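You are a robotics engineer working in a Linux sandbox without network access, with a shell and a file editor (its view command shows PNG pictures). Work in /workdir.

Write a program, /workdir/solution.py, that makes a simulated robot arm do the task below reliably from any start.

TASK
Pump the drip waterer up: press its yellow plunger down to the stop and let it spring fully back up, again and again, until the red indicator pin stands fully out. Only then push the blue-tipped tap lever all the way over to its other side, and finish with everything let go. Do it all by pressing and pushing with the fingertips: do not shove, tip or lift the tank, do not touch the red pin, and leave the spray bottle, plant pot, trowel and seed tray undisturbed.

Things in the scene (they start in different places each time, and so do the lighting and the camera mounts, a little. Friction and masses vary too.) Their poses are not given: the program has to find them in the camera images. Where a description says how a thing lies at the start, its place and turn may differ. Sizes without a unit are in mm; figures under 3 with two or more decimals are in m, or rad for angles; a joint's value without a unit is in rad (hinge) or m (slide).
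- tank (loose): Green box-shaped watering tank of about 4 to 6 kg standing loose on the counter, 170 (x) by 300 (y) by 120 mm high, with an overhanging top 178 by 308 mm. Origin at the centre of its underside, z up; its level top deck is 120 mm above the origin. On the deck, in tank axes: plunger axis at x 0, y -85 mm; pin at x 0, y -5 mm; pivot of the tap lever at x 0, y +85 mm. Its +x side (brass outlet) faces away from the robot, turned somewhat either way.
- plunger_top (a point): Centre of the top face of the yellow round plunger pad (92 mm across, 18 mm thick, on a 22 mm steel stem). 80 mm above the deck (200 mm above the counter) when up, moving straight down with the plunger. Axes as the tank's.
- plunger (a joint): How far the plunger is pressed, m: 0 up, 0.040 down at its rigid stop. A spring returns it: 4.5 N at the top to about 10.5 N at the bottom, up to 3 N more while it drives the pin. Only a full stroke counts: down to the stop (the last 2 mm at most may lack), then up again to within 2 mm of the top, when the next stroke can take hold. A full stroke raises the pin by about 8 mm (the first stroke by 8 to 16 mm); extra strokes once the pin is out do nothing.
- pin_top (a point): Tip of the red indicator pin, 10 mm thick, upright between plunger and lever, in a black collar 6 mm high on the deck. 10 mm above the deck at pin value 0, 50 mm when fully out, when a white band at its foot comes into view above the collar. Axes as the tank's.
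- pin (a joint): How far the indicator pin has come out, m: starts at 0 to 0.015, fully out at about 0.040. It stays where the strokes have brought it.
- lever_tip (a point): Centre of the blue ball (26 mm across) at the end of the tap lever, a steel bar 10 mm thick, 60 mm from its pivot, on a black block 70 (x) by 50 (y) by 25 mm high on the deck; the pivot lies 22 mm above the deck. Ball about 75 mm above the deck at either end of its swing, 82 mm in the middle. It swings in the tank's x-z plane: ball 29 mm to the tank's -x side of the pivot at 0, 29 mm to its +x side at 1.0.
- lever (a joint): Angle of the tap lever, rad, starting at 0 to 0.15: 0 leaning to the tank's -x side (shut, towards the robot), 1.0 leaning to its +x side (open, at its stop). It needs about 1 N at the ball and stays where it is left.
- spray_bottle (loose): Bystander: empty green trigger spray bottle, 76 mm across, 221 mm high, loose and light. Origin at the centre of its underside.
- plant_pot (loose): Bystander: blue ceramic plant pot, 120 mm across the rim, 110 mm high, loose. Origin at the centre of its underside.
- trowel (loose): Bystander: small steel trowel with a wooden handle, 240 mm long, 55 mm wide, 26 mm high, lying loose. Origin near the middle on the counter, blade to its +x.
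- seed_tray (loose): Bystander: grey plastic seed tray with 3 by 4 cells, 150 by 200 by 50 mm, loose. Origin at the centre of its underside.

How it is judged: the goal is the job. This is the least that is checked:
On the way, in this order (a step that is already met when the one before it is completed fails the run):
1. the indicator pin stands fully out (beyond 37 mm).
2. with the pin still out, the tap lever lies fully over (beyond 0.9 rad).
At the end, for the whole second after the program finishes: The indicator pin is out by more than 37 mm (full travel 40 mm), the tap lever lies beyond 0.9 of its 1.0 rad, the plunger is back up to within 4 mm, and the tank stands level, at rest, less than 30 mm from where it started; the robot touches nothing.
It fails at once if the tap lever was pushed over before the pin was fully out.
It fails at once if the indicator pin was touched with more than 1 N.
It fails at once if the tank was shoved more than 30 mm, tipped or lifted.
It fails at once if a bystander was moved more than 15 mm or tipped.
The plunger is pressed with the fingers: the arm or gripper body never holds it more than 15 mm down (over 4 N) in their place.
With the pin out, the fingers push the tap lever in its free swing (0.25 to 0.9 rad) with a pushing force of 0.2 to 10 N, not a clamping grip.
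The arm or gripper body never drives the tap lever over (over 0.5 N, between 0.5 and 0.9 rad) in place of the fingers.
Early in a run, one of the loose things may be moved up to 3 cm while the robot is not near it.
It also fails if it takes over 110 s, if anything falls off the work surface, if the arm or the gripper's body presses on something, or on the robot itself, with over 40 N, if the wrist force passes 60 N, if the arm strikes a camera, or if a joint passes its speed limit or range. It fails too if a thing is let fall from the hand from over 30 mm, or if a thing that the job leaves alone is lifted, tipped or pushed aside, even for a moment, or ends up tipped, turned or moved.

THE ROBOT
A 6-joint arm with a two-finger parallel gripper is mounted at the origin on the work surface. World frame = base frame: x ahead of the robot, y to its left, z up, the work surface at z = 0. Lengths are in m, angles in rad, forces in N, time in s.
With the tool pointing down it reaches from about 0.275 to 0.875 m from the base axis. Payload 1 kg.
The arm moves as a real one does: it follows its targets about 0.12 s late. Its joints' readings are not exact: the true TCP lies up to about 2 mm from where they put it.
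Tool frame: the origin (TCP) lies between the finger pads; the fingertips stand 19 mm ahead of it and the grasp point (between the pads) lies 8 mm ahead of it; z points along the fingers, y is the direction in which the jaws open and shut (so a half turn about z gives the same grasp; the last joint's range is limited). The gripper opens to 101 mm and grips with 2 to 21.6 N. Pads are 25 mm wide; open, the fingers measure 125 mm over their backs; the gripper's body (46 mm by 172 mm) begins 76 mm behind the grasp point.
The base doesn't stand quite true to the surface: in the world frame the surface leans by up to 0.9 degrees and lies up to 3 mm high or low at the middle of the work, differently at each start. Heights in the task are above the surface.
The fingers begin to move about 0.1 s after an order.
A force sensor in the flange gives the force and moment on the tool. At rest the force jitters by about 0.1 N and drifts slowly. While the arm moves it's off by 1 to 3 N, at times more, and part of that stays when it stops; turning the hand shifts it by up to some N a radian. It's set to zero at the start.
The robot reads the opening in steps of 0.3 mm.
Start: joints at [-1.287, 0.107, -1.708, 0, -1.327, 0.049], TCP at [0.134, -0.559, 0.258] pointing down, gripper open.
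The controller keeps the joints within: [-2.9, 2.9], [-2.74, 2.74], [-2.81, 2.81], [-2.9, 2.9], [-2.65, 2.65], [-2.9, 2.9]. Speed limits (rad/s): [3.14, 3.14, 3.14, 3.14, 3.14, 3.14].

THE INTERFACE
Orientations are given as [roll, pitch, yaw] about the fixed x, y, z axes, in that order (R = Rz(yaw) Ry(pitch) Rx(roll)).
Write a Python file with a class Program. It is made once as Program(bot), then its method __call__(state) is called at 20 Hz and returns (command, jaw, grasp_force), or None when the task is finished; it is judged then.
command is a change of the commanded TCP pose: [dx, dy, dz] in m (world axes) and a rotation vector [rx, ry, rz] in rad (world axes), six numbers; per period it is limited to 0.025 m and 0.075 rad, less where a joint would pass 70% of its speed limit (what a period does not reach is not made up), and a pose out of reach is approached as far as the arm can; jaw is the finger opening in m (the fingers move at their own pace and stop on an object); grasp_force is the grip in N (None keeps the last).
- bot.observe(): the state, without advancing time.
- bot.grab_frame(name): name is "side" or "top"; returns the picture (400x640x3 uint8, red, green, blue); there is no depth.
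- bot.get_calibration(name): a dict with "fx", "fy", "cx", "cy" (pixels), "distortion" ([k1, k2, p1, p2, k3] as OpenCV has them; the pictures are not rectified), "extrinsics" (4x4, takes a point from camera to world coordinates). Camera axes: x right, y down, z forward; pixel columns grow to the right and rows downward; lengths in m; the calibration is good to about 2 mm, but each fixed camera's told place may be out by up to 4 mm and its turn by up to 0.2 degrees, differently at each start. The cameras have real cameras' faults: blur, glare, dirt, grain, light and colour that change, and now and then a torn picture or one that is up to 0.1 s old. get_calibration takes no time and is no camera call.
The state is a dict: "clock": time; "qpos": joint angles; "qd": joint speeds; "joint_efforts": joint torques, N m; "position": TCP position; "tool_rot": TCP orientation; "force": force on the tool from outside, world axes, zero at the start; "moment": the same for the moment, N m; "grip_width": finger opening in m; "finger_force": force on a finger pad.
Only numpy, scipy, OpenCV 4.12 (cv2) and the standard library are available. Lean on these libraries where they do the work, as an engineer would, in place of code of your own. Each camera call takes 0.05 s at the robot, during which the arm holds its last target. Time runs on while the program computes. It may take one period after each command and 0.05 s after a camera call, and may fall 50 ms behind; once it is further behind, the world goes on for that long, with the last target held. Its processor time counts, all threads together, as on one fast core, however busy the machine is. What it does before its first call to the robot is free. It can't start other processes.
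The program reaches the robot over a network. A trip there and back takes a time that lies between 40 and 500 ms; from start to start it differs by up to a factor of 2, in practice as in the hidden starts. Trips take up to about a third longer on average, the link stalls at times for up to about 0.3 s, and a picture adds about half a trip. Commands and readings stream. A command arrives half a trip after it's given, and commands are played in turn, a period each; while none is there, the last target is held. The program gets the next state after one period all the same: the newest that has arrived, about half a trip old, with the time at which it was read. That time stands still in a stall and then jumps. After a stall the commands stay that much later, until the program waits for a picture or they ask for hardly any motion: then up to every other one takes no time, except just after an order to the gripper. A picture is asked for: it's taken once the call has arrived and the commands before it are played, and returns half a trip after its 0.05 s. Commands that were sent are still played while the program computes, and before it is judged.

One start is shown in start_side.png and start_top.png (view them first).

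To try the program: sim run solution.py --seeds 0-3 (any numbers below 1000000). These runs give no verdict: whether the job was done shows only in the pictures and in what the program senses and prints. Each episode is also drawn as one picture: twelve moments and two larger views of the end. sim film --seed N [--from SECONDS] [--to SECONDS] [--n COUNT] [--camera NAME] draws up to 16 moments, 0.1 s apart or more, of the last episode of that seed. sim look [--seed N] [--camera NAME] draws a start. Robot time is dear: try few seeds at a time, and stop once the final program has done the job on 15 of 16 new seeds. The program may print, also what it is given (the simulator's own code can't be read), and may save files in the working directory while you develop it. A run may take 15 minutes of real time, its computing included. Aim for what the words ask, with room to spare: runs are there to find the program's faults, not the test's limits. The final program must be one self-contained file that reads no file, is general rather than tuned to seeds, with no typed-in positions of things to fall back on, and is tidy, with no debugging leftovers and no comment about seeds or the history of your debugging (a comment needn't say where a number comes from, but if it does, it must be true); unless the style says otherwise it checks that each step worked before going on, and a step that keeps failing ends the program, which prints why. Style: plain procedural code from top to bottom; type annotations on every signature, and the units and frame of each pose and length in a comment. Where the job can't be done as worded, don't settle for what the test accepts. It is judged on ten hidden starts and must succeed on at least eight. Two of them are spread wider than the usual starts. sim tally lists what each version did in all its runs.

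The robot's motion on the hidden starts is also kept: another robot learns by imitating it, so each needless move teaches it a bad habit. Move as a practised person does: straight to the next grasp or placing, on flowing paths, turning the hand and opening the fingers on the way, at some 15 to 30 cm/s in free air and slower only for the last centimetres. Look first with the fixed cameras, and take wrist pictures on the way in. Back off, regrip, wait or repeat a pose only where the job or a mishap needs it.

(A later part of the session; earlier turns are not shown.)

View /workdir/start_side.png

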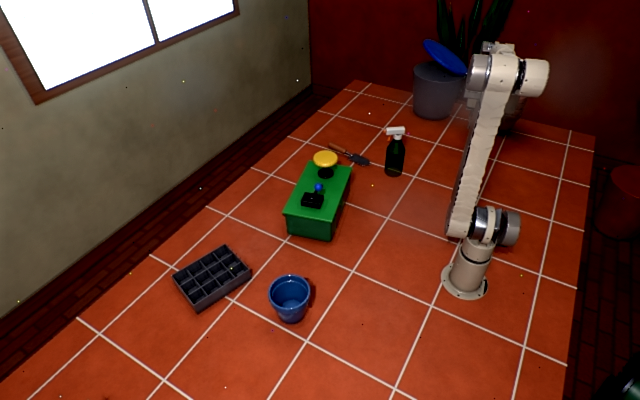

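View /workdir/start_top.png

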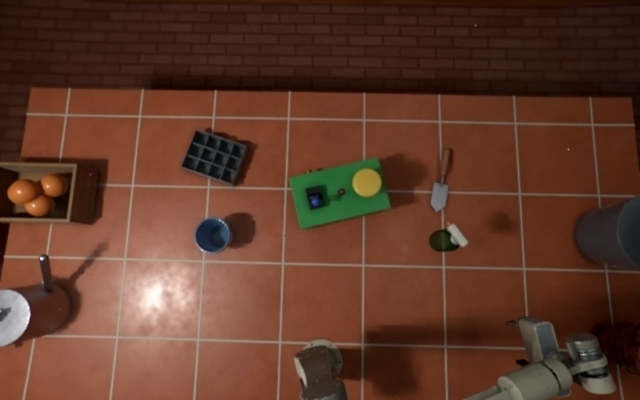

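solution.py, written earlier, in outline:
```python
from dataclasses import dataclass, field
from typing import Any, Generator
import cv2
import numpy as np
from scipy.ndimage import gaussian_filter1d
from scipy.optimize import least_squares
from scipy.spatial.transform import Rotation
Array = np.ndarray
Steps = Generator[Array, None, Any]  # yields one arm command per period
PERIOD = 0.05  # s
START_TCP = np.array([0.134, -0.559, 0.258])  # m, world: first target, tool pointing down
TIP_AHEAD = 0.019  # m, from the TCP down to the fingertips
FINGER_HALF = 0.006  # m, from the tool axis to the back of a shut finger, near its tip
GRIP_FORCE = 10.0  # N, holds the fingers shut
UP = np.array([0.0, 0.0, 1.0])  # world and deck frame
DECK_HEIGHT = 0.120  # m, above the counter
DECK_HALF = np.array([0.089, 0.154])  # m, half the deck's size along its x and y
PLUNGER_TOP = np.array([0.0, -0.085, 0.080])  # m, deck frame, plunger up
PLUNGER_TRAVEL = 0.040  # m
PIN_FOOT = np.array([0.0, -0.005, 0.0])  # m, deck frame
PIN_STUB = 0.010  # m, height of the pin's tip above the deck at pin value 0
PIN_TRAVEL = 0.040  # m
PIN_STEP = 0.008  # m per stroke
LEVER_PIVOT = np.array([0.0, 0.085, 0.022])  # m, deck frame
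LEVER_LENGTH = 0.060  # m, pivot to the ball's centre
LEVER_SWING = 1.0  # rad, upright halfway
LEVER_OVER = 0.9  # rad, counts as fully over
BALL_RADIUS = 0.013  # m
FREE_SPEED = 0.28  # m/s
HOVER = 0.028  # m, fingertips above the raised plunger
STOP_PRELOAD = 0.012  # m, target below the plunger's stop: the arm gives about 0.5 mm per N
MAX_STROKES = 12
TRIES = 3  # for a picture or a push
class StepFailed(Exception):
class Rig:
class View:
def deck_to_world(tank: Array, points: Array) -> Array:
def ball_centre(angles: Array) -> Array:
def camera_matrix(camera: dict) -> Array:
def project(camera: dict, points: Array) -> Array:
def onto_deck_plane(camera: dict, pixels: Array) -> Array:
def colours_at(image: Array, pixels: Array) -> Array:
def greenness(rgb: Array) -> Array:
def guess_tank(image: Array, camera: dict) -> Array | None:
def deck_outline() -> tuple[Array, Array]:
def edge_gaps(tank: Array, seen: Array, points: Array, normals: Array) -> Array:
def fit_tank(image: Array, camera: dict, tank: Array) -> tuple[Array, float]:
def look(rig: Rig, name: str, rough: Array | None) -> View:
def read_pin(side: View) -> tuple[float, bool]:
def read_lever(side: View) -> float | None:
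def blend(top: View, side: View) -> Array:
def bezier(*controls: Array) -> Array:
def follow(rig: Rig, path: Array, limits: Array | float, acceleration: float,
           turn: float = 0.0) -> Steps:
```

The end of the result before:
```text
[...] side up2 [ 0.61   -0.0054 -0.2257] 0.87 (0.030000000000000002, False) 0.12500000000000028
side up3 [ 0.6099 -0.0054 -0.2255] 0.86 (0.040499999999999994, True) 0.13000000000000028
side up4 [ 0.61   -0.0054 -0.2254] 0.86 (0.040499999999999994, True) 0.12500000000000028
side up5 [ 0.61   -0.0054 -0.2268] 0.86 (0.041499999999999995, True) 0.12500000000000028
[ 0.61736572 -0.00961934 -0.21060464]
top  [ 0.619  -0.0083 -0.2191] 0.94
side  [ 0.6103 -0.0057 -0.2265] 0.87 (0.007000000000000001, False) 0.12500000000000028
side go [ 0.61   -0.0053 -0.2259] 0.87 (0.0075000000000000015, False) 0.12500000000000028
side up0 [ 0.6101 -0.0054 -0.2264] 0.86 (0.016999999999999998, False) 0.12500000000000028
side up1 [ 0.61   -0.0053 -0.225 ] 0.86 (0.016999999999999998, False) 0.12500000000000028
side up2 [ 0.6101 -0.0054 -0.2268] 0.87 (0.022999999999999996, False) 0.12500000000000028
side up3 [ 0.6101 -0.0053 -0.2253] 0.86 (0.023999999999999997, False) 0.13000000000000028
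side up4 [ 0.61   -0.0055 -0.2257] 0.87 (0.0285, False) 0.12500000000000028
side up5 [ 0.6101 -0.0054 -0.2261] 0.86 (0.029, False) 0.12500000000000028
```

```bash
cd /workdir; cat solution.py wrap.txt > dev.py; sim run dev.py --seeds 1-5
```

```text
seed 1: ran (18.11 s)
  peaks (forces smoothed over 0.04 s; joint_speed as a share of its limit): {'wrist_N': 26.11, 'joint_speed': 0.22}
  printed:
    after 4 strokes: pin about 39 mm out, white band seen: False
    after 5 strokes: pin about 40 mm out, white band seen: False
    lever seen at about 1.03 rad
    done: the pin is out and the tap is open
    log 372436
seed 2: ran (16.83 s)
  peaks (forces smoothed over 0.04 s; joint_speed as a share of its limit): {'wrist_N': 19.57, 'joint_speed': 0.19}
  printed:
    after 3 strokes: pin about 41 mm out, white band seen: False
    after 4 strokes: pin about 41 mm out, white band seen: True
    lever seen at about 0.96 rad
    done: the pin is out and the tap is open
    log 362127
seed 3: ran (19.58 s)
  peaks (forces smoothed over 0.04 s; joint_speed as a share of its limit): {'wrist_N': 28.2, 'joint_speed': 0.24}
  printed:
    after 3 strokes: pin about 40 mm out, white band seen: True
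    stopped: the stop of the lever was not felt
    log 359131
seed 4: ran (22.27 s)
  peaks (forces smoothed over 0.04 s; joint_speed as a share of its limit): {'wrist_N': 29.98, 'joint_speed': 0.25}
  printed:
    after 3 strokes: pin about 23 mm out, white band seen: False
    after 5 strokes: pin about 39 mm out, white band seen: True
    stopped: the stop of the lever was not felt
    log 368344
seed 5: ran (23.62 s)
  peaks (forces smoothed over 0.04 s; joint_speed as a share of its limit): {'wrist_N': 22.25, 'joint_speed': 0.26}
  printed:
    after 3 strokes: pin about 34 mm out, white band seen: False
    after 4 strokes: pin about 42 mm out, white band seen: False
    after 5 strokes: pin about 42 mm out, white band seen: False
    stopped: the stop of the lever was not felt
    log 365236
seed 1 drawn, picture: /workdir/pics/film_12_1.png
seed 2 drawn, picture: /workdir/pics/film_12_2.png
seed 3 drawn, picture: /workdir/pics/film_12_3.png
seed 4 drawn, picture: /workdir/pics/film_12_4.png
seed 5 drawn, picture: /workdir/pics/film_12_5.png
5 run
```

```bash
cd /workdir; cat > an.py <<'E'
from solution import *
import pickle,sys
for k in sys.argv[1:]:
    d=pickle.load(open(f'logs/{k}.pkl','rb'))
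    top=[im for n,_,im in d['pics'] if n=='top'][0]
    a=fit_tank(top,d['cal']['top'],guess_tank(top,d['cal']['top']))[0]
    b=fit_tank([im for n,_,im in d['pics'] if n=='side'][-2],d['cal']['side'],a)[0]; t=(2*a+b)/3
    print(k,a.round(4),b.round(4),[(n,round(c,1)) for n,c,_ in d['pics']])
    R=Rotation.from_euler('z',t[2]).as_matrix(); f=lambda p:(p-[t[0],t[1],.12+.019])@R*1e3
    L=[l for l in d['log'] if 'lever' in l['ph']]
    for l in L[20:80]: print(l['ph'][-6:],'%.2f'%l['clock'],*f(l['cmd']).round(1),'|',*f(l['position']).round(1),'|',*((l['force']-L[0]['force'])@R).round(1))
E
python3 an.py 359131 368344 365236
```

View /workdir/pics/film_12_3.png

```text
359131 [0.4818 0.0803 0.056 ] [0.48   0.0855 0.0545] [('top', 0.3), ('side', 0.7), ('side', 4.1), ('side', 9.1)]
follow 10.13 -74.7 71.9 68.0 | -46.7 1.0 99.5 | 7.3 -2.0 -17.0
follow 10.18 -74.8 76.3 64.5 | -51.3 10.2 97.1 | 7.9 -2.3 -17.7
follow 10.22 -74.2 79.4 61.7 | -54.1 16.3 95.2 | 8.2 -3.0 -17.4
follow 10.28 -73.0 81.6 59.3 | -60.0 29.1 90.9 | 7.9 -3.4 -16.7
follow 10.33 -71.0 83.3 57.0 | -64.0 38.4 87.3 | 7.6 -3.2 -17.2
follow 10.38 -68.3 84.4 55.2 | -67.6 47.7 83.2 | 7.7 -1.5 -17.4
follow 10.43 -65.1 84.8 54.1 | -70.8 56.3 78.9 | 6.6 -2.1 -18.0
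follow 10.48 -61.6 84.9 53.5 | -73.3 63.7 74.8 | 6.8 -2.0 -17.8
follow 10.52 -58.3 84.9 53.5 | -74.2 68.0 72.1 | 7.3 -1.8 -17.3
follow 10.58 -55.1 84.9 53.5 | -74.9 74.8 67.0 | 8.2 -1.8 -17.8
follow 10.62 -51.9 84.9 53.5 | -74.7 77.7 64.1 | 7.7 -2.5 -18.7
follow 10.68 -48.6 84.9 53.5 | -73.6 80.7 60.4 | 7.6 -2.3 -17.9
follow 10.71 -46.0 84.9 54.7 | -73.1 81.6 58.9 | 8.2 -2.2 -17.4
follow 10.78 -43.5 84.9 56.4 | -70.2 83.3 54.7 | 7.3 -1.8 -18.1
follow 10.82 -41.0 84.9 57.9 | -68.3 83.7 53.6 | 7.8 -2.0 -17.4
follow 10.88 -38.4 84.9 59.3 | -63.7 84.5 52.6 | 7.7 -2.1 -18.0
follow 10.93 -35.7 84.9 60.6 | -60.5 84.6 52.6 | 7.6 -2.1 -17.3
follow 10.97 -33.0 84.9 61.8 | -57.5 84.7 52.7 | 8.0 -2.2 -17.6
follow 11.02 -30.2 84.9 62.9 | -54.1 84.8 52.8 | 8.0 -2.3 -17.3
follow 11.08 -27.4 84.9 63.8 | -49.8 84.7 53.0 | 8.3 -1.8 -18.4
follow 11.08 -24.5 84.9 64.6 | -49.8 84.7 53.0 | 8.3 -1.8 -18.4
follow 11.18 -21.6 84.9 65.3 | -45.2 84.5 54.6 | 7.6 -2.1 -18.2
follow 11.23 -18.7 85.0 65.9 | -42.2 84.6 56.7 | 7.0 -2.5 -17.7
follow 11.27 -15.8 85.0 66.3 | -41.0 84.6 57.4 | 6.4 -2.2 -18.3
follow 11.32 -12.8 85.0 66.5 | -38.7 84.6 58.6 | 6.0 -2.1 -17.5
follow 11.38 -9.9 85.0 66.6 | -36.3 84.6 60.0 | 6.9 -2.2 -17.9
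follow 11.43 -6.9 85.0 66.6 | -34.6 84.6 60.6 | 6.1 -2.1 -17.3
follow 11.48 -3.9 85.0 66.4 | -32.1 84.6 61.7 | 5.1 -2.3 -17.6
follow 11.53 -1.0 85.0 66.1 | -28.7 84.6 63.0 | 6.1 -2.2 -17.1
follow 11.58 1.9 85.0 65.6 | -25.6 84.6 64.0 | 6.2 -2.3 -16.8
follow 11.62 3.9 85.0 65.2 | -23.3 84.6 64.6 | 6.5 -2.3 -17.4
follow 11.68 5.4 85.0 64.8 | -19.7 84.6 65.3 | 6.4 -2.6 -17.2
follow 11.72 6.8 85.0 64.4 | -17.1 84.6 65.8 | 6.7 -2.5 -16.7
follow 11.78 8.2 85.0 64.0 | -14.1 84.6 66.1 | 6.4 -2.9 -16.7
follow 11.82 9.6 85.0 63.5 | -11.1 84.6 66.3 | 6.7 -2.7 -17.0
follow 11.88 11.0 85.0 63.0 | -7.6 84.6 66.4 | 7.4 -2.5 -16.1
follow 11.93 11.7 85.0 62.7 | -4.7 84.6 66.3 | 7.7 -2.5 -16.4
follow 11.97 12.4 85.0 62.5 | -2.6 84.7 66.0 | 6.9 -2.5 -16.7
l_stop 12.03 12.4 85.0 62.5 | 1.1 84.7 65.3 | 7.2 -2.6 -16.7
l_stop 12.08 12.4 85.0 62.5 | 3.3 84.8 64.7 | 7.1 -2.3 -16.7
l_stop 12.12 12.4 85.0 62.5 | 4.5 84.8 64.3 | 7.0 -2.2 -16.6
l_stop 12.18 12.4 85.0 62.5 | 6.2 84.8 63.8 | 6.7 -2.5 -16.4
l_stop 12.23 12.8 85.0 62.5 | 6.8 84.8 63.5 | 5.4 -2.5 -14.6
l_stop 12.28 12.9 85.0 62.5 | 6.9 84.8 63.5 | 3.7 -2.4 -13.6
l_stop 12.33 13.1 85.0 62.5 | 7.1 84.8 63.5 | 1.8 -2.4 -11.7
l_stop 12.37 13.1 85.0 62.5 | 7.1 84.8 63.5 | 0.5 -2.5 -10.7
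l_stop 12.43 13.2 85.0 62.5 | 7.2 84.8 63.5 | -0.7 -2.3 -9.8
l_stop 12.48 13.2 85.0 62.5 | 7.2 84.8 63.5 | -1.0 -2.3 -9.6
l_stop 12.52 13.2 85.0 62.5 | 7.2 84.8 63.5 | -0.9 -2.6 -9.7
l_stop 12.58 13.3 85.0 62.5 | 7.3 84.8 63.5 | -1.2 -2.5 -9.8
l_stop 12.62 13.3 85.0 62.5 | 7.3 84.8 63.5 | -1.2 -2.5 -9.3
l_stop 12.68 13.3 85.0 62.5 | 7.3 84.8 63.5 | -1.6 -2.6 -9.5
l_stop 12.72 13.3 85.0 62.5 | 7.3 84.8 63.5 | -1.9 -2.4 -9.2
l_stop 12.78 13.3 85.0 62.5 | 7.3 84.8 63.5 | -1.6 -2.6 -9.2
l_stop 12.82 13.3 85.0 62.5 | 7.3 84.8 63.5 | -1.7 -2.4 -9.4
l_stop 12.88 13.3 85.0 62.5 | 7.3 84.8 63.5 | -2.0 -2.4 -9.2
l_stop 12.93 13.3 85.0 62.5 | 7.3 84.8 63.5 | -1.8 -2.4 -9.2
l_stop 12.97 13.3 85.0 62.5 | 7.3 84.8 63.5 | -2.3 -2.5 -9.4
l_stop 12.99 13.3 85.0 62.5 | 7.3 84.8 63.5 | -2.0 -2.4 -9.2
l_stop 13.07 13.3 85.0 62.5 | 7.3 84.8 63.5 | -2.2 -2.1 -9.4
368344 [ 0.4542  0.0425 -0.0166] [ 0.457   0.0471 -0.0097] [('top', 0.3), ('side', 0.7), ('side', 3.9), ('side', 8.8), ('side', 11.8)]
follow 12.81 -74.8 71.9 74.7 | -46.5 0.0 106.4 | 8.4 -2.0 -16.6
follow 12.87 -74.9 76.3 71.2 | -51.3 10.1 103.7 | 8.5 -2.0 -16.8
follow 12.91 -74.4 79.4 68.4 | -55.1 18.2 101.4 | 7.9 -2.5 -16.5
follow 12.96 -73.2 81.6 66.0 | -59.4 27.4 98.3 | 7.6 -2.3 -16.8
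follow 13.02 -71.2 83.3 63.7 | -64.0 38.3 94.0 | 8.0 -1.1 -16.0
follow 13.06 -68.5 84.3 61.9 | -67.2 46.2 90.6 | 7.2 -2.0 -16.7
follow 13.12 -65.2 84.8 60.8 | -70.9 56.1 85.6 | 7.9 -1.7 -17.6
follow 13.15 -61.8 84.9 60.2 | -72.7 61.2 82.8 | 7.7 -2.1 -17.4
follow 13.21 -58.5 84.9 60.2 | -74.5 68.9 78.1 | 8.4 -0.9 -17.3
follow 13.27 -55.3 84.9 60.2 | -75.1 74.7 73.7 | 7.4 -1.1 -16.2
follow 13.31 -52.0 84.9 60.2 | -74.9 77.7 70.8 | 7.4 -1.0 -16.4
follow 13.37 -48.8 84.9 60.2 | -73.7 80.7 67.3 | 7.3 -1.0 -16.7
follow 13.42 -46.2 84.9 61.4 | -72.4 82.3 64.3 | 7.4 -1.1 -16.8
follow 13.46 -43.7 84.9 63.1 | -70.8 83.2 61.9 | 7.7 -1.7 -17.1
follow 13.52 -41.2 84.9 64.6 | -67.4 84.0 59.9 | 7.7 -2.1 -17.0
follow 13.56 -38.5 84.9 66.0 | -64.5 84.4 59.3 | 7.8 -1.7 -17.4
follow 13.61 -35.9 84.9 67.3 | -60.7 84.5 59.3 | 7.9 -1.6 -17.4
follow 13.67 -33.2 84.9 68.5 | -56.5 84.7 59.5 | 7.5 -1.4 -16.4
follow 13.72 -30.4 84.9 69.6 | -53.2 84.7 59.6 | 7.4 -1.9 -16.9
follow 13.77 -27.6 84.9 70.5 | -50.0 84.6 59.7 | 7.3 -2.2 -17.5
follow 13.80 -24.7 84.9 71.3 | -48.3 84.5 59.9 | 7.9 -2.1 -17.2
follow 13.86 -21.8 84.9 72.0 | -45.3 84.5 61.3 | 8.0 -2.5 -17.5
follow 13.88 -18.9 84.9 72.6 | -43.9 84.5 62.2 | 7.6 -1.8 -17.1
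follow 13.96 -16.0 84.9 73.0 | -40.0 84.7 64.9 | 7.0 -1.8 -17.2
follow 13.99 -13.0 84.9 73.2 | -39.0 84.6 65.5 | 6.7 -1.4 -16.7
follow 14.07 -10.0 84.9 73.3 | -35.8 84.6 67.2 | 6.0 -1.3 -15.9
follow 14.11 -7.1 84.9 73.3 | -32.7 84.7 68.6 | 6.6 -1.3 -16.2
follow 14.16 -4.1 84.9 73.1 | -29.2 84.7 70.1 | 6.7 -1.8 -15.5
follow 14.21 -1.1 85.0 72.8 | -26.3 84.7 71.1 | 5.7 -2.1 -14.5
follow 14.27 1.7 85.0 72.3 | -22.7 84.8 72.0 | 6.3 -1.7 -15.4
follow 14.32 3.7 85.0 71.9 | -19.7 84.8 72.3 | 6.3 -1.7 -15.8
follow 14.37 5.2 85.0 71.5 | -16.9 84.8 72.5 | 6.5 -2.0 -15.2
follow 14.42 6.6 85.0 71.1 | -14.0 84.8 72.6 | 6.9 -1.8 -15.5
follow 14.47 8.0 85.0 70.7 | -11.0 84.8 72.7 | 6.4 -2.5 -15.0
follow 14.52 9.4 85.0 70.2 | -8.0 84.8 72.7 | 6.5 -2.1 -14.9
follow 14.57 10.8 85.0 69.7 | -5.0 84.8 72.5 | 6.6 -2.1 -15.4
follow 14.62 11.5 85.0 69.4 | -2.0 84.8 72.1 | 6.7 -1.8 -15.1
follow 14.66 12.2 85.0 69.2 | 0.3 84.7 71.7 | 7.2 -1.8 -15.6
l_stop 14.71 12.2 85.0 69.2 | 2.6 84.7 71.1 | 6.8 -1.5 -16.3
l_stop 14.77 12.2 85.0 69.2 | 4.4 84.6 70.6 | 7.1 -2.2 -16.3
l_stop 14.81 12.2 85.0 69.2 | 5.6 84.6 70.3 | 6.7 -2.3 -15.8
l_stop 14.87 13.3 85.0 69.2 | 7.3 84.6 69.9 | 7.2 -1.9 -16.0
l_stop 14.91 14.5 85.0 69.2 | 8.5 84.7 69.6 | 7.1 -2.1 -16.8
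l_stop 14.97 15.8 85.0 69.2 | 10.1 84.7 69.1 | 7.0 -1.9 -16.1
l_stop 15.01 16.3 85.0 69.2 | 10.3 84.6 69.0 | 6.0 -2.0 -15.0
l_stop 15.06 16.3 85.0 69.2 | 10.3 84.6 68.9 | 4.9 -2.0 -14.6
l_stop 15.10 16.4 85.0 69.2 | 10.4 84.6 68.9 | 4.6 -2.1 -13.9
l_stop 15.17 16.4 85.0 69.2 | 10.4 84.6 68.9 | 4.1 -2.3 -13.8
l_stop 15.22 16.4 85.0 69.2 | 10.4 84.6 68.9 | 3.2 -2.1 -13.6
l_stop 15.25 16.5 85.0 69.2 | 10.5 84.6 68.9 | 2.7 -2.2 -13.0
l_stop 15.31 16.6 85.0 69.2 | 10.6 84.6 68.9 | 1.3 -2.1 -12.1
l_stop 15.36 16.7 85.0 69.2 | 10.7 84.6 68.9 | -0.4 -2.1 -10.8
l_stop 15.42 16.8 85.0 69.2 | 10.8 84.6 68.9 | -1.3 -1.9 -9.7
l_stop 15.47 16.8 85.0 69.2 | 10.8 84.6 68.9 | -1.6 -1.7 -9.7
l_stop 15.49 16.8 85.0 69.2 | 10.8 84.6 68.9 | -1.6 -1.6 -9.7
l_stop 15.56 16.8 85.0 69.2 | 10.8 84.6 68.9 | -1.6 -2.0 -9.9
l_stop 15.61 16.8 85.0 69.2 | 10.8 84.6 68.9 | -1.7 -1.8 -9.8
l_stop 15.66 16.8 85.0 69.2 | 10.8 84.6 68.9 | -1.7 -2.0 -9.9
l_stop 15.70 16.8 85.0 69.2 | 10.8 84.6 68.9 | -1.9 -1.7 -9.9
l_stop 15.77 16.8 85.0 69.2 | 10.8 84.6 68.9 | -2.2 -2.1 -9.6
365236 [ 0.6332 -0.0584 -0.3966] [ 0.6336 -0.0502 -0.3921] [('top', 0.3), ('side', 0.8), ('side', 4.2), ('side', 9.5), ('side', 11.3), ('side', 13.1)]
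follow 14.11 -74.8 71.4 68.4 | -42.7 -7.4 101.5 | 6.8 -0.1 -18.2
follow 14.14 -74.9 75.9 64.8 | -45.9 -1.0 100.1 | 6.5 -0.4 -17.9
follow 14.20 -74.4 78.9 62.0 | -51.3 10.1 97.2 | 7.8 0.4 -18.5
follow 14.25 -73.2 81.1 59.6 | -55.8 19.6 94.4 | 8.8 0.1 -18.7
follow 14.31 -71.2 82.8 57.4 | -61.0 30.6 90.7 | 8.1 0.3 -18.3
follow 14.36 -68.5 83.9 55.6 | -64.9 40.0 87.4 | 8.1 -0.3 -18.0
follow 14.41 -65.2 84.4 54.4 | -68.4 49.4 83.6 | 8.5 0.2 -17.7
follow 14.46 -61.8 84.5 53.9 | -71.5 58.0 79.1 | 7.9 0.2 -18.1
follow 14.51 -58.5 84.5 53.8 | -73.8 65.2 74.4 | 7.4 0.6 -18.4
follow 14.56 -55.3 84.5 53.8 | -75.0 71.0 69.8 | 7.9 0.1 -17.6
follow 14.60 -52.0 84.5 53.8 | -75.4 74.6 66.1 | 7.9 0.1 -18.5
follow 14.66 -48.8 84.5 53.8 | -75.7 77.9 61.4 | 7.3 0.1 -18.1
follow 14.71 -46.2 84.5 55.0 | -74.6 80.0 58.2 | 7.6 0.3 -18.1
follow 14.76 -43.7 84.5 56.7 | -72.4 81.7 56.1 | 7.7 0.1 -17.9
follow 14.80 -41.2 84.5 58.2 | -69.9 82.7 54.8 | 7.6 -0.6 -18.5
follow 14.86 -38.5 84.5 59.6 | -66.2 83.8 53.6 | 7.9 0.0 -18.5
follow 14.91 -35.9 84.5 60.9 | -62.8 84.1 53.0 | 7.4 -0.0 -18.7
follow 14.96 -33.2 84.5 62.1 | -59.1 84.1 52.8 | 7.8 0.4 -18.1
follow 15.00 -30.4 84.5 63.2 | -56.2 84.0 52.9 | 8.0 0.2 -18.3
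follow 15.04 -27.6 84.5 64.1 | -53.4 84.1 53.2 | 7.3 0.8 -18.2
follow 15.10 -24.7 84.5 65.0 | -49.6 84.1 53.4 | 7.5 0.6 -18.8
follow 15.14 -21.8 84.5 65.6 | -47.5 83.9 53.8 | 7.7 0.0 -18.9
follow 15.21 -18.9 84.5 66.2 | -44.3 83.8 55.3 | 6.9 -0.6 -19.0
follow 15.25 -16.0 84.5 66.6 | -42.0 84.0 56.8 | 6.9 -0.4 -18.2
follow 15.26 -13.0 84.5 66.9 | -41.6 84.0 57.2 | 7.0 -0.1 -18.6
follow 15.26 -10.0 84.5 67.0 | -41.6 84.0 57.2 | 7.0 -0.1 -18.6
follow 15.41 -7.1 84.5 66.9 | -35.8 84.1 60.9 | 5.3 -0.5 -17.7
follow 15.46 -4.1 84.5 66.8 | -32.3 84.2 62.6 | 5.6 -0.5 -17.3
follow 15.49 -1.1 84.6 66.4 | -29.9 84.2 63.6 | 5.5 -0.8 -17.4
follow 15.55 1.7 84.6 65.9 | -26.3 84.2 64.9 | 6.1 -0.3 -16.6
follow 15.60 3.7 84.6 65.5 | -24.6 84.2 65.5 | 6.3 0.1 -17.9
follow 15.66 5.2 84.6 65.2 | -23.3 84.3 65.6 | 5.6 -0.8 -17.1
follow 15.71 6.6 84.6 64.8 | -20.4 84.5 65.8 | 6.1 -0.3 -17.7
follow 15.74 8.0 84.6 64.3 | -18.2 84.6 66.0 | 6.0 0.0 -17.6
follow 15.81 9.4 84.6 63.9 | -14.2 84.6 66.5 | 6.3 -0.2 -16.8
follow 15.85 10.8 84.6 63.4 | -11.7 84.6 66.7 | 6.9 -0.2 -17.0
follow 15.91 11.5 84.6 63.1 | -8.2 84.6 66.5 | 6.0 -0.3 -17.2
follow 15.96 12.2 84.6 62.8 | -5.3 84.5 66.0 | 6.1 -0.1 -17.6
l_stop 16.00 12.2 84.6 62.8 | -3.0 84.5 65.6 | 6.6 -0.4 -17.1
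l_stop 16.06 12.2 84.6 62.8 | 0.4 84.4 65.0 | 6.8 -0.3 -17.1
l_stop 16.11 12.2 84.6 62.8 | 2.8 84.4 64.5 | 6.8 0.3 -17.4
l_stop 16.15 12.2 84.6 62.8 | 4.1 84.3 64.1 | 7.1 -0.4 -17.2
l_stop 16.21 12.2 84.6 62.8 | 5.7 84.2 63.7 | 7.0 -0.1 -17.5
l_stop 16.23 12.5 84.6 62.8 | 6.5 84.3 63.5 | 6.5 0.5 -17.9
l_stop 16.30 13.7 84.6 62.8 | 8.3 84.3 63.1 | 7.2 0.2 -17.5
l_stop 16.35 15.0 84.6 62.8 | 9.7 84.3 62.7 | 7.0 -0.1 -17.3
l_stop 16.41 16.1 84.6 62.8 | 10.1 84.3 62.4 | 5.5 0.1 -16.6
l_stop 16.46 16.2 84.6 62.8 | 10.2 84.3 62.5 | 5.1 0.2 -16.4
l_stop 16.51 16.2 84.6 62.8 | 10.2 84.3 62.5 | 4.7 0.4 -16.0
l_stop 16.52 16.2 84.6 62.8 | 10.2 84.3 62.5 | 4.6 0.1 -16.1
l_stop 16.61 16.3 84.6 62.8 | 10.3 84.3 62.4 | 4.0 -0.6 -15.9
l_stop 16.66 16.3 84.6 62.8 | 10.3 84.3 62.4 | 3.5 -0.3 -15.7
l_stop 16.70 16.3 84.6 62.8 | 10.3 84.3 62.4 | 3.1 -0.4 -15.8
l_stop 16.73 16.3 84.6 62.8 | 10.3 84.3 62.4 | 2.8 -0.3 -15.4
l_stop 16.81 16.5 84.6 62.8 | 10.5 84.3 62.4 | 0.2 -0.9 -13.6
l_stop 16.85 16.5 84.6 62.8 | 10.5 84.3 62.4 | -0.7 -0.5 -13.4
l_stop 16.89 16.6 84.6 62.8 | 10.6 84.3 62.4 | -1.5 -0.6 -13.1
l_stop 16.94 16.6 84.6 62.8 | 10.6 84.3 62.4 | -1.8 -0.4 -13.1
l_stop 16.98 16.6 84.6 62.8 | 10.6 84.3 62.4 | -1.4 -0.4 -13.0
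l_stop 17.05 16.6 84.6 62.8 | 10.6 84.3 62.4 | -1.4 -0.7 -13.1
```

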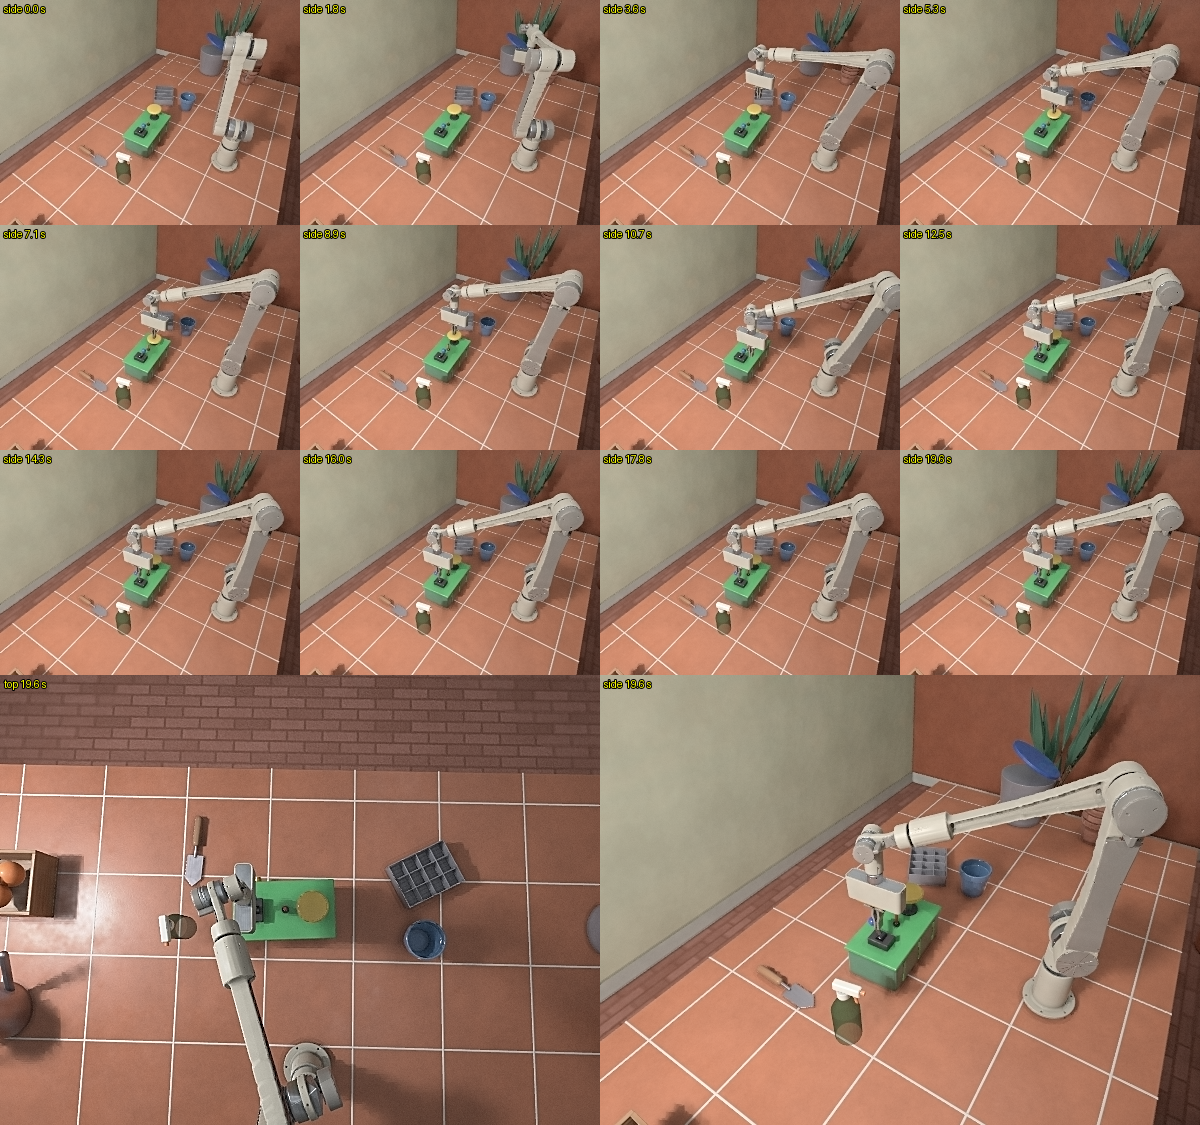

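```bash
cd /workdir; cat > pins.py <<'E'
from solution import *
import pickle,sys
rows=[]
for k in sys.argv[1:]:
    d=pickle.load(open(f'logs/{k}.pkl','rb')); cal=d['cal']['side']
    top=[im for n,_,im in d['pics'] if n=='top'][-1]
    top0=[im for n,_,im in d['pics'] if n=='top'][0]
    a,qa=fit_tank(top0,d['cal']['top'],guess_tank(top0,d['cal']['top'])); r=[]
    print(k,a.round(4),round(qa,2),'deck rise',round(min(l['position'][2] for l in d['log'] if 'stroke' in l['ph'])-.179,4))
    for n,c,im in d['pics'][2:]:
        if n!='side': continue
        t,q=fit_tank(im,cal,a); v=View(im,cal,t)
        h=np.arange(0,.07,.0005); ax=project(cal,deck_to_world(t,PIN_FOOT+h[:,None]*UP))
        rgb=colours_at(im,ax[:,None]+np.c_[np.linspace(-1,1,5),np.zeros(5)]); w=rgb[...,:2].min(2).mean(1)
        bd=np.linalg.norm(project(cal,deck_to_world(t,ball_centre(np.array([0,.15]))))-ax[0],axis=1).min()
        print('   ',round(c,1),((t-a)*1e3).round(1),round(q,2),'pin %.1f'%(read_pin(v)[0]*1e3),read_pin(v)[1],'ball %.1f'%bd,'w',w[:80:4].round().astype(int),'lever',read_lever(v) and round(read_lever(v),2))
        c=ax[40].astype(int); z=cv2.resize(im[c[1]-12:c[1]+16,c[0]-14:c[0]+14],None,fx=9,fy=9,interpolation=cv2.INTER_NEAREST)
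        for i in(0,100): cv2.circle(z,tuple(((ax[i]-c+[14,12]+.5)*9).astype(int)),2,(0,255,255),-1)
        r.append(z)
    r=(r+[r[0]*0]*6)[:5]; rows.append(np.hstack(r))
cv2.imwrite('z.png',np.vstack(rows)[:,:,::-1])
E
python3 -c "
import numpy as np,sys,runpy; np.set_printoptions(linewidth=250); sys.argv='x 372436 362127 359131 368344 365236'.split(); runpy.run_path('pins.py')"
```

View /workdir/z.png

```text
372436 [0.4788 0.21   0.6539] 0.87 deck rise 0.0005
    4.5 [ 2.1 -7.5 -1.1] 0.76 pin 5.5 False ball 9.7 w [  1   2   6  10  33  60  81 102 118 117  95  77  61  49  43  39  38  37  36  34] lever 0.12
    10.7 [ 2.2 -7.4 -0.5] 0.75 pin 39.0 False ball 9.7 w [18 23 13  1  1  2  5 10 14 17 20 21 23 25 25 26 27 26 28 30] lever 0.13
    12.4 [ 2.2 -7.2  0.5] 0.65 pin 40.5 False ball 9.8 w [38 51 32 11  6  5  8 16 24 28 31 34 36 36 37 38 39 39 42 46] lever 0.12
    16.7 [ 2.3 -7.2  1. ] 0.57 pin 38.0 False ball 9.8 w [26 34 20  5  3  5  8 14 19 23 29 33 36 36 35 35 32 31 34 37] lever 1.03
362127 [ 0.6637 -0.0493  0.0631] 0.74 deck rise -0.0009
    4.2 [ 1.   8.2 13.9] 0.82 pin 13.0 False ball 6.8 w [ 24  22  18  27  35  43  50  66  90 113 132 149 158 154 129 107  85  73  65  60] lever 0.11
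    9.4 [ 1.1  8.1 12.8] 0.82 pin 41.5 False ball 6.8 w [ 24  44  60  85 110  92  71  61  64  66  72  79  82  84  86  86  88  89  90  92] lever 0.11
    11.2 [ 1.1  8.1 11.9] 0.82 pin 41.5 True ball 6.9 w [ 34  61  90 129 169 141 108  88  84  80  87  93  97 100 102 103 104 105 107 109] lever 0.1
    15.4 [ 1.5  8.1 13.4] 0.74 pin 39.0 True ball 6.8 w [ 36  61  86 119 153 124  94  77  69  62  66  70  73  74  77  79  81  85  90  94] lever 0.96
359131 [0.4818 0.0803 0.056 ] 0.88 deck rise -0.0023
    4.1 [-1.8  5.2 -1.5] 0.88 pin 12.5 False ball 7.3 w [ 34  16  13  23  32  40  49  63  79  91 102 117 134 145 132 113  97  84  75  69] lever 0.15
    9.1 [-1.9  5.5 -2.8] 0.84 pin 40.5 True ball 7.4 w [ 52  67  88 128 157 123  91  77  70  70  78  85  88  93  94  95  96  97  98  99] lever 0.14
368344 [ 0.4542  0.0425 -0.0166] 0.97 deck rise 0.0045
    3.9 [ 2.5  4.3 11.2] 0.83 pin 9.5 False ball 7.5 w [ 16   4  11  23  35  45  56  64  73  86 102 118 125 109  98  87  81  79  75  67] lever 0.16
    8.8 [2.8 4.6 6.9] 0.79 pin 23.0 False ball 7.6 w [ 26   6   6  11  16  21  27  32  37  43  50  57  66  75  88 101 105 101  98 106] lever 0.15
    11.8 [ 2.5  4.1 10.3] 0.79 pin 39.5 True ball 7.6 w [ 64  77 111 146 148 108  70  56  39  43  56  66  72  78  78  78  80  83  83  77] lever 0.16
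365236 [ 0.6332 -0.0584 -0.3966] 0.86 deck rise -0.0019
    4.2 [0.2 7.6 6.3] 0.47 pin 7.5 False ball 17.8 w [ 53  65  75  79  92 105 130 161 190 215 238 225 208 192 176 163 160 157 156 155] lever 0.12
    9.5 [0.1 7.7 6. ] 0.43 pin 34.5 False ball 17.8 w [ 58  65  81  85 103 120 140 160 177 187 200 203 204 205 206 206 206 207 212 218] lever 0.12
    11.3 [0.4 8.3 4.5] 0.46 pin 42.5 False ball 17.9 w [ 76  97 153 202 197 192 188 185 184 191 197 203 209 212 210 210 209 208 208 209] lever 0.12
    13.1 [-1.7  8.  24.2] 0.49 pin 44.0 False ball 17.4 w [ 68  70 133 196 206 198 188 173 160 164 172 179 186 193 194 194 193 191 190 190] lever 0.16
```

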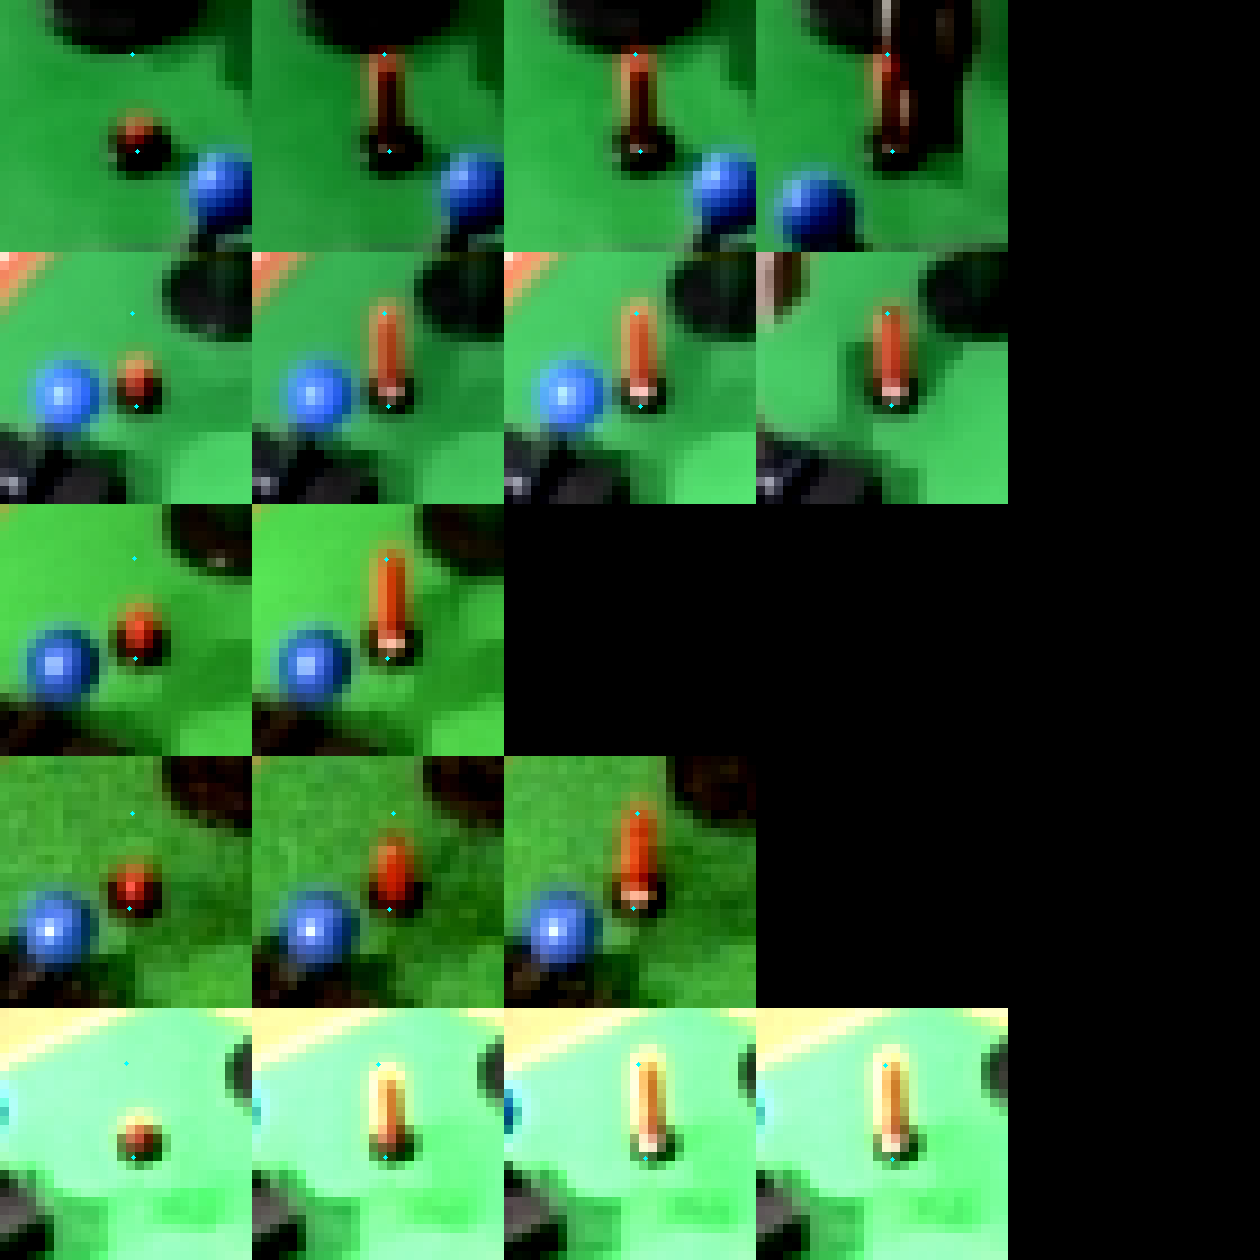

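```bash
cd /workdir; cat > an2.py <<'E'
from solution import *
import pickle,sys
for k in sys.argv[1:]:
    d=pickle.load(open(f'logs/{k}.pkl','rb'))
    top=[im for n,_,im in d['pics'] if n=='top'][-1]; top0=d['pics'][0][2]
    a=fit_tank(top,d['cal']['top'],guess_tank(top0,d['cal']['top']))[0]
    b=fit_tank(d['pics'][2][2],d['cal']['side'],a)[0]; t=(2*a+b)/3
    R=Rotation.from_euler('z',t[2]).as_matrix(); f=lambda p:(p-[t[0],t[1],.12+.019])@R*1e3
    L=[l for l in d['log'] if 'lever' in l['ph']]
    if not L: continue
    F0=np.median([l['force'] for l in L[12:30]],0); M0=np.median([l['moment'] for l in L[12:30]],0)
    S=sorted(L[40:],key=lambda l:((l['force']-F0)@R)[0])[:5]
    F=(np.mean([l['force'] for l in S],0)-F0)@R; M=(np.mean([l['moment'] for l in S],0)-M0)@R
    free=[np.linalg.norm(l['force']-F0) for l in L[25:] if -45<f(l['position'])[0]<0 and f(l['position'])[1]>75][:18]
    print(k,'tank',t.round(3),'side-top',(np.r_[b[:2]-a[:2],0]@R*1e3)[:2].round(1),'stop',f(S[0]['position']).round(1),'F',F.round(1),'lateral %.1f'%(-M[2]/F[0]*1e3),'free max %.1f'%max(free))
    P=[l for l in d['log'] if 'stroke' in l['ph']]; zs=min(l['position'][2] for l in P)
    if len(sys.argv)<4:
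      print(' '.join(('\n' if 'release' in p['ph'] and 'release' not in l['ph'] else '')+'%.0f:%.0f'%((l['position'][2]-zs)*1e3,l['force'][2]) for p,l in zip(P,P[1:])))
E
python3 an2.py 372436 362127 359131 368344 365236; python3 an2.py 368344 365236
cat > t6.py <<'E'
from solution import *
import solution,pickle,sys
r=[]
for k in sys.argv[1:]:
  d=pickle.load(open(f'logs/{k}.pkl','rb')); top=d['pics'][0][2]; a=guess_tank(top,d['cal']['top'])
  for n,_,im in d['pics'][:2]:
    cal=d['cal'][n]; keep=[]; og=solution.edge_gaps
    def eg(t,s,p,n): keep[:]=[s]; return og(t,s,p,n)
    solution.edge_gaps=eg; t,q=fit_tank(im,cal,a); solution.edge_gaps=og; a=t
    c=project(cal,deck_to_world(t,np.zeros(3))).astype(int)
    z=cv2.resize(im[c[1]-60:c[1]+60,c[0]-65:c[0]+65],None,fx=6,fy=6,interpolation=cv2.INTER_CUBIC)
    for pts,col in((keep[0],(255,0,255)),(deck_to_world(t,deck_outline()[0]),(0,0,255))):
        for p in project(cal,pts): cv2.circle(z,tuple(((p-c+[65,60]+.5)*6).astype(int)),2,col,-1)
    r.append(z)
cv2.imwrite('z.png',np.vstack([np.hstack(r[i:i+2]) for i in range(0,len(r),2)])[:,:,::-1])
E
python3 t6.py 365236 362127
```

View /workdir/z.png

```text
372436 tank [0.48  0.208 0.654] side-top [-2.8 -7.2] stop [ 7.  84.9 65.7] F [-9.3  0.1  4.5] lateral -5.0 free max 2.6
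362127 tank [ 0.664 -0.047  0.068] side-top [1.6 8.1] stop [ 3.  84.9 63.9] F [-12.7   0.6   4.4] lateral -4.5 free max 3.5
359131 tank [0.481 0.082 0.055] side-top [-1.5  5.3] stop [ 7.3 84.8 63.5] F [-10.4   0.4   8.4] lateral -1.7 free max 2.8
368344 tank [ 0.455  0.044 -0.013] side-top [2.5 4.3] stop [11.  84.7 68.9] F [-10.4   0.2   7.3] lateral -1.2 free max 3.2
365236 tank [ 0.633 -0.056 -0.395] side-top [-2.7  7.1] stop [10.6 84.5 62.4] F [-10.2  -0.7   5.3] lateral -2.8 free max 2.8
368344 tank [ 0.455  0.044 -0.013] side-top [2.5 4.3] stop [11.  84.7 68.9] F [-10.4   0.2   7.3] lateral -1.2 free max 3.2
64:0 64:0 64:0 64:0 64:0 64:0 63:-0 63:-0 63:0 63:0 62:0 59:1 54:0 48:-0 43:-0 37:4 33:6 29:7 23:9 18:9 14:10 11:10 6:10 4:11 1:11 0:13 0:16 0:20 0:23 0:23 0:23 0:24 0:25 0:27 0:28 0:27 
0:21 1:8 7:2 19:3 36:1 46:0 53:0 64:1 65:1 63:1 57:0 52:1 43:0 36:5 32:7 27:8 18:10 12:10 7:11 3:11 0:12 0:22 0:24 0:25 0:25 0:25 
0:19 0:9 5:3 17:3 34:3 48:1 58:1 64:1 65:1 62:1 56:1 50:1 42:0 36:5 31:6 25:7 16:8 10:8 5:9 3:10 0:12 0:21 0:22 0:25 0:25 0:25 
0:16 64:-1 64:-1 65:-0 66:-0 66:-0 66:-0 66:0 66:1 64:2 59:1 53:2 47:1 38:2 35:5 26:8 22:10 12:10 7:11 4:11 2:12 0:20 0:23 0:24 0:25 0:25 
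0:21 1:8 5:4 23:3 35:2 47:-1 54:-1 64:1 65:1 63:0 58:0 51:0 45:1 36:4 32:7 24:8 18:9 14:10 7:11 4:11 2:12 0:23 0:22 0:25 0:26 0:25
365236 tank [ 0.633 -0.056 -0.395] side-top [-2.7  7.1] stop [10.6 84.5 62.4] F [-10.2  -0.7   5.3] lateral -2.8 free max 2.8
71:0 71:0 71:0 70:0 70:0 70:0 70:0 69:0 69:1 66:1 64:1 56:-0 51:0 46:-1 41:0 36:4 33:5 29:7 23:9 18:9 15:10 13:9 11:9 9:10 7:11 5:10 3:10 2:11 2:11 2:11 2:11 2:11 2:11 1:12 0:11 0:17 0:16 0:17 0:18 0:18 0:18 0:18 0:20 0:20 
0:20 0:16 1:8 6:4 16:3 34:3 47:1 57:0 64:1 66:1 65:1 58:0 52:0 44:-0 37:4 34:5 28:7 19:10 13:10 9:10 5:11 2:11 0:17 0:16 0:20 0:20 
0:20 0:15 0:10 6:4 19:2 33:2 44:0 55:1 63:1 65:2 63:1 57:1 52:1 44:-1 36:4 32:6 26:8 24:8 14:10 8:10 4:11 2:12 0:19 0:18 0:19 0:20 
0:20 63:-0 63:-0 64:0 66:0 66:0 65:-0 65:0 66:-0 66:0 66:1 61:2 58:2 45:0 36:3 31:5 26:9 22:9 14:10 9:10 6:11 3:12 0:12 0:21 0:18 0:19 
0:18 64:-1 64:-1 64:-0 66:0 66:0 65:0 65:0 66:0 66:1 63:2 60:1 50:1 43:1 35:4 30:5 26:8 19:9 12:9 6:8 4:9 2:11 0:12 0:17 0:18 0:19
```

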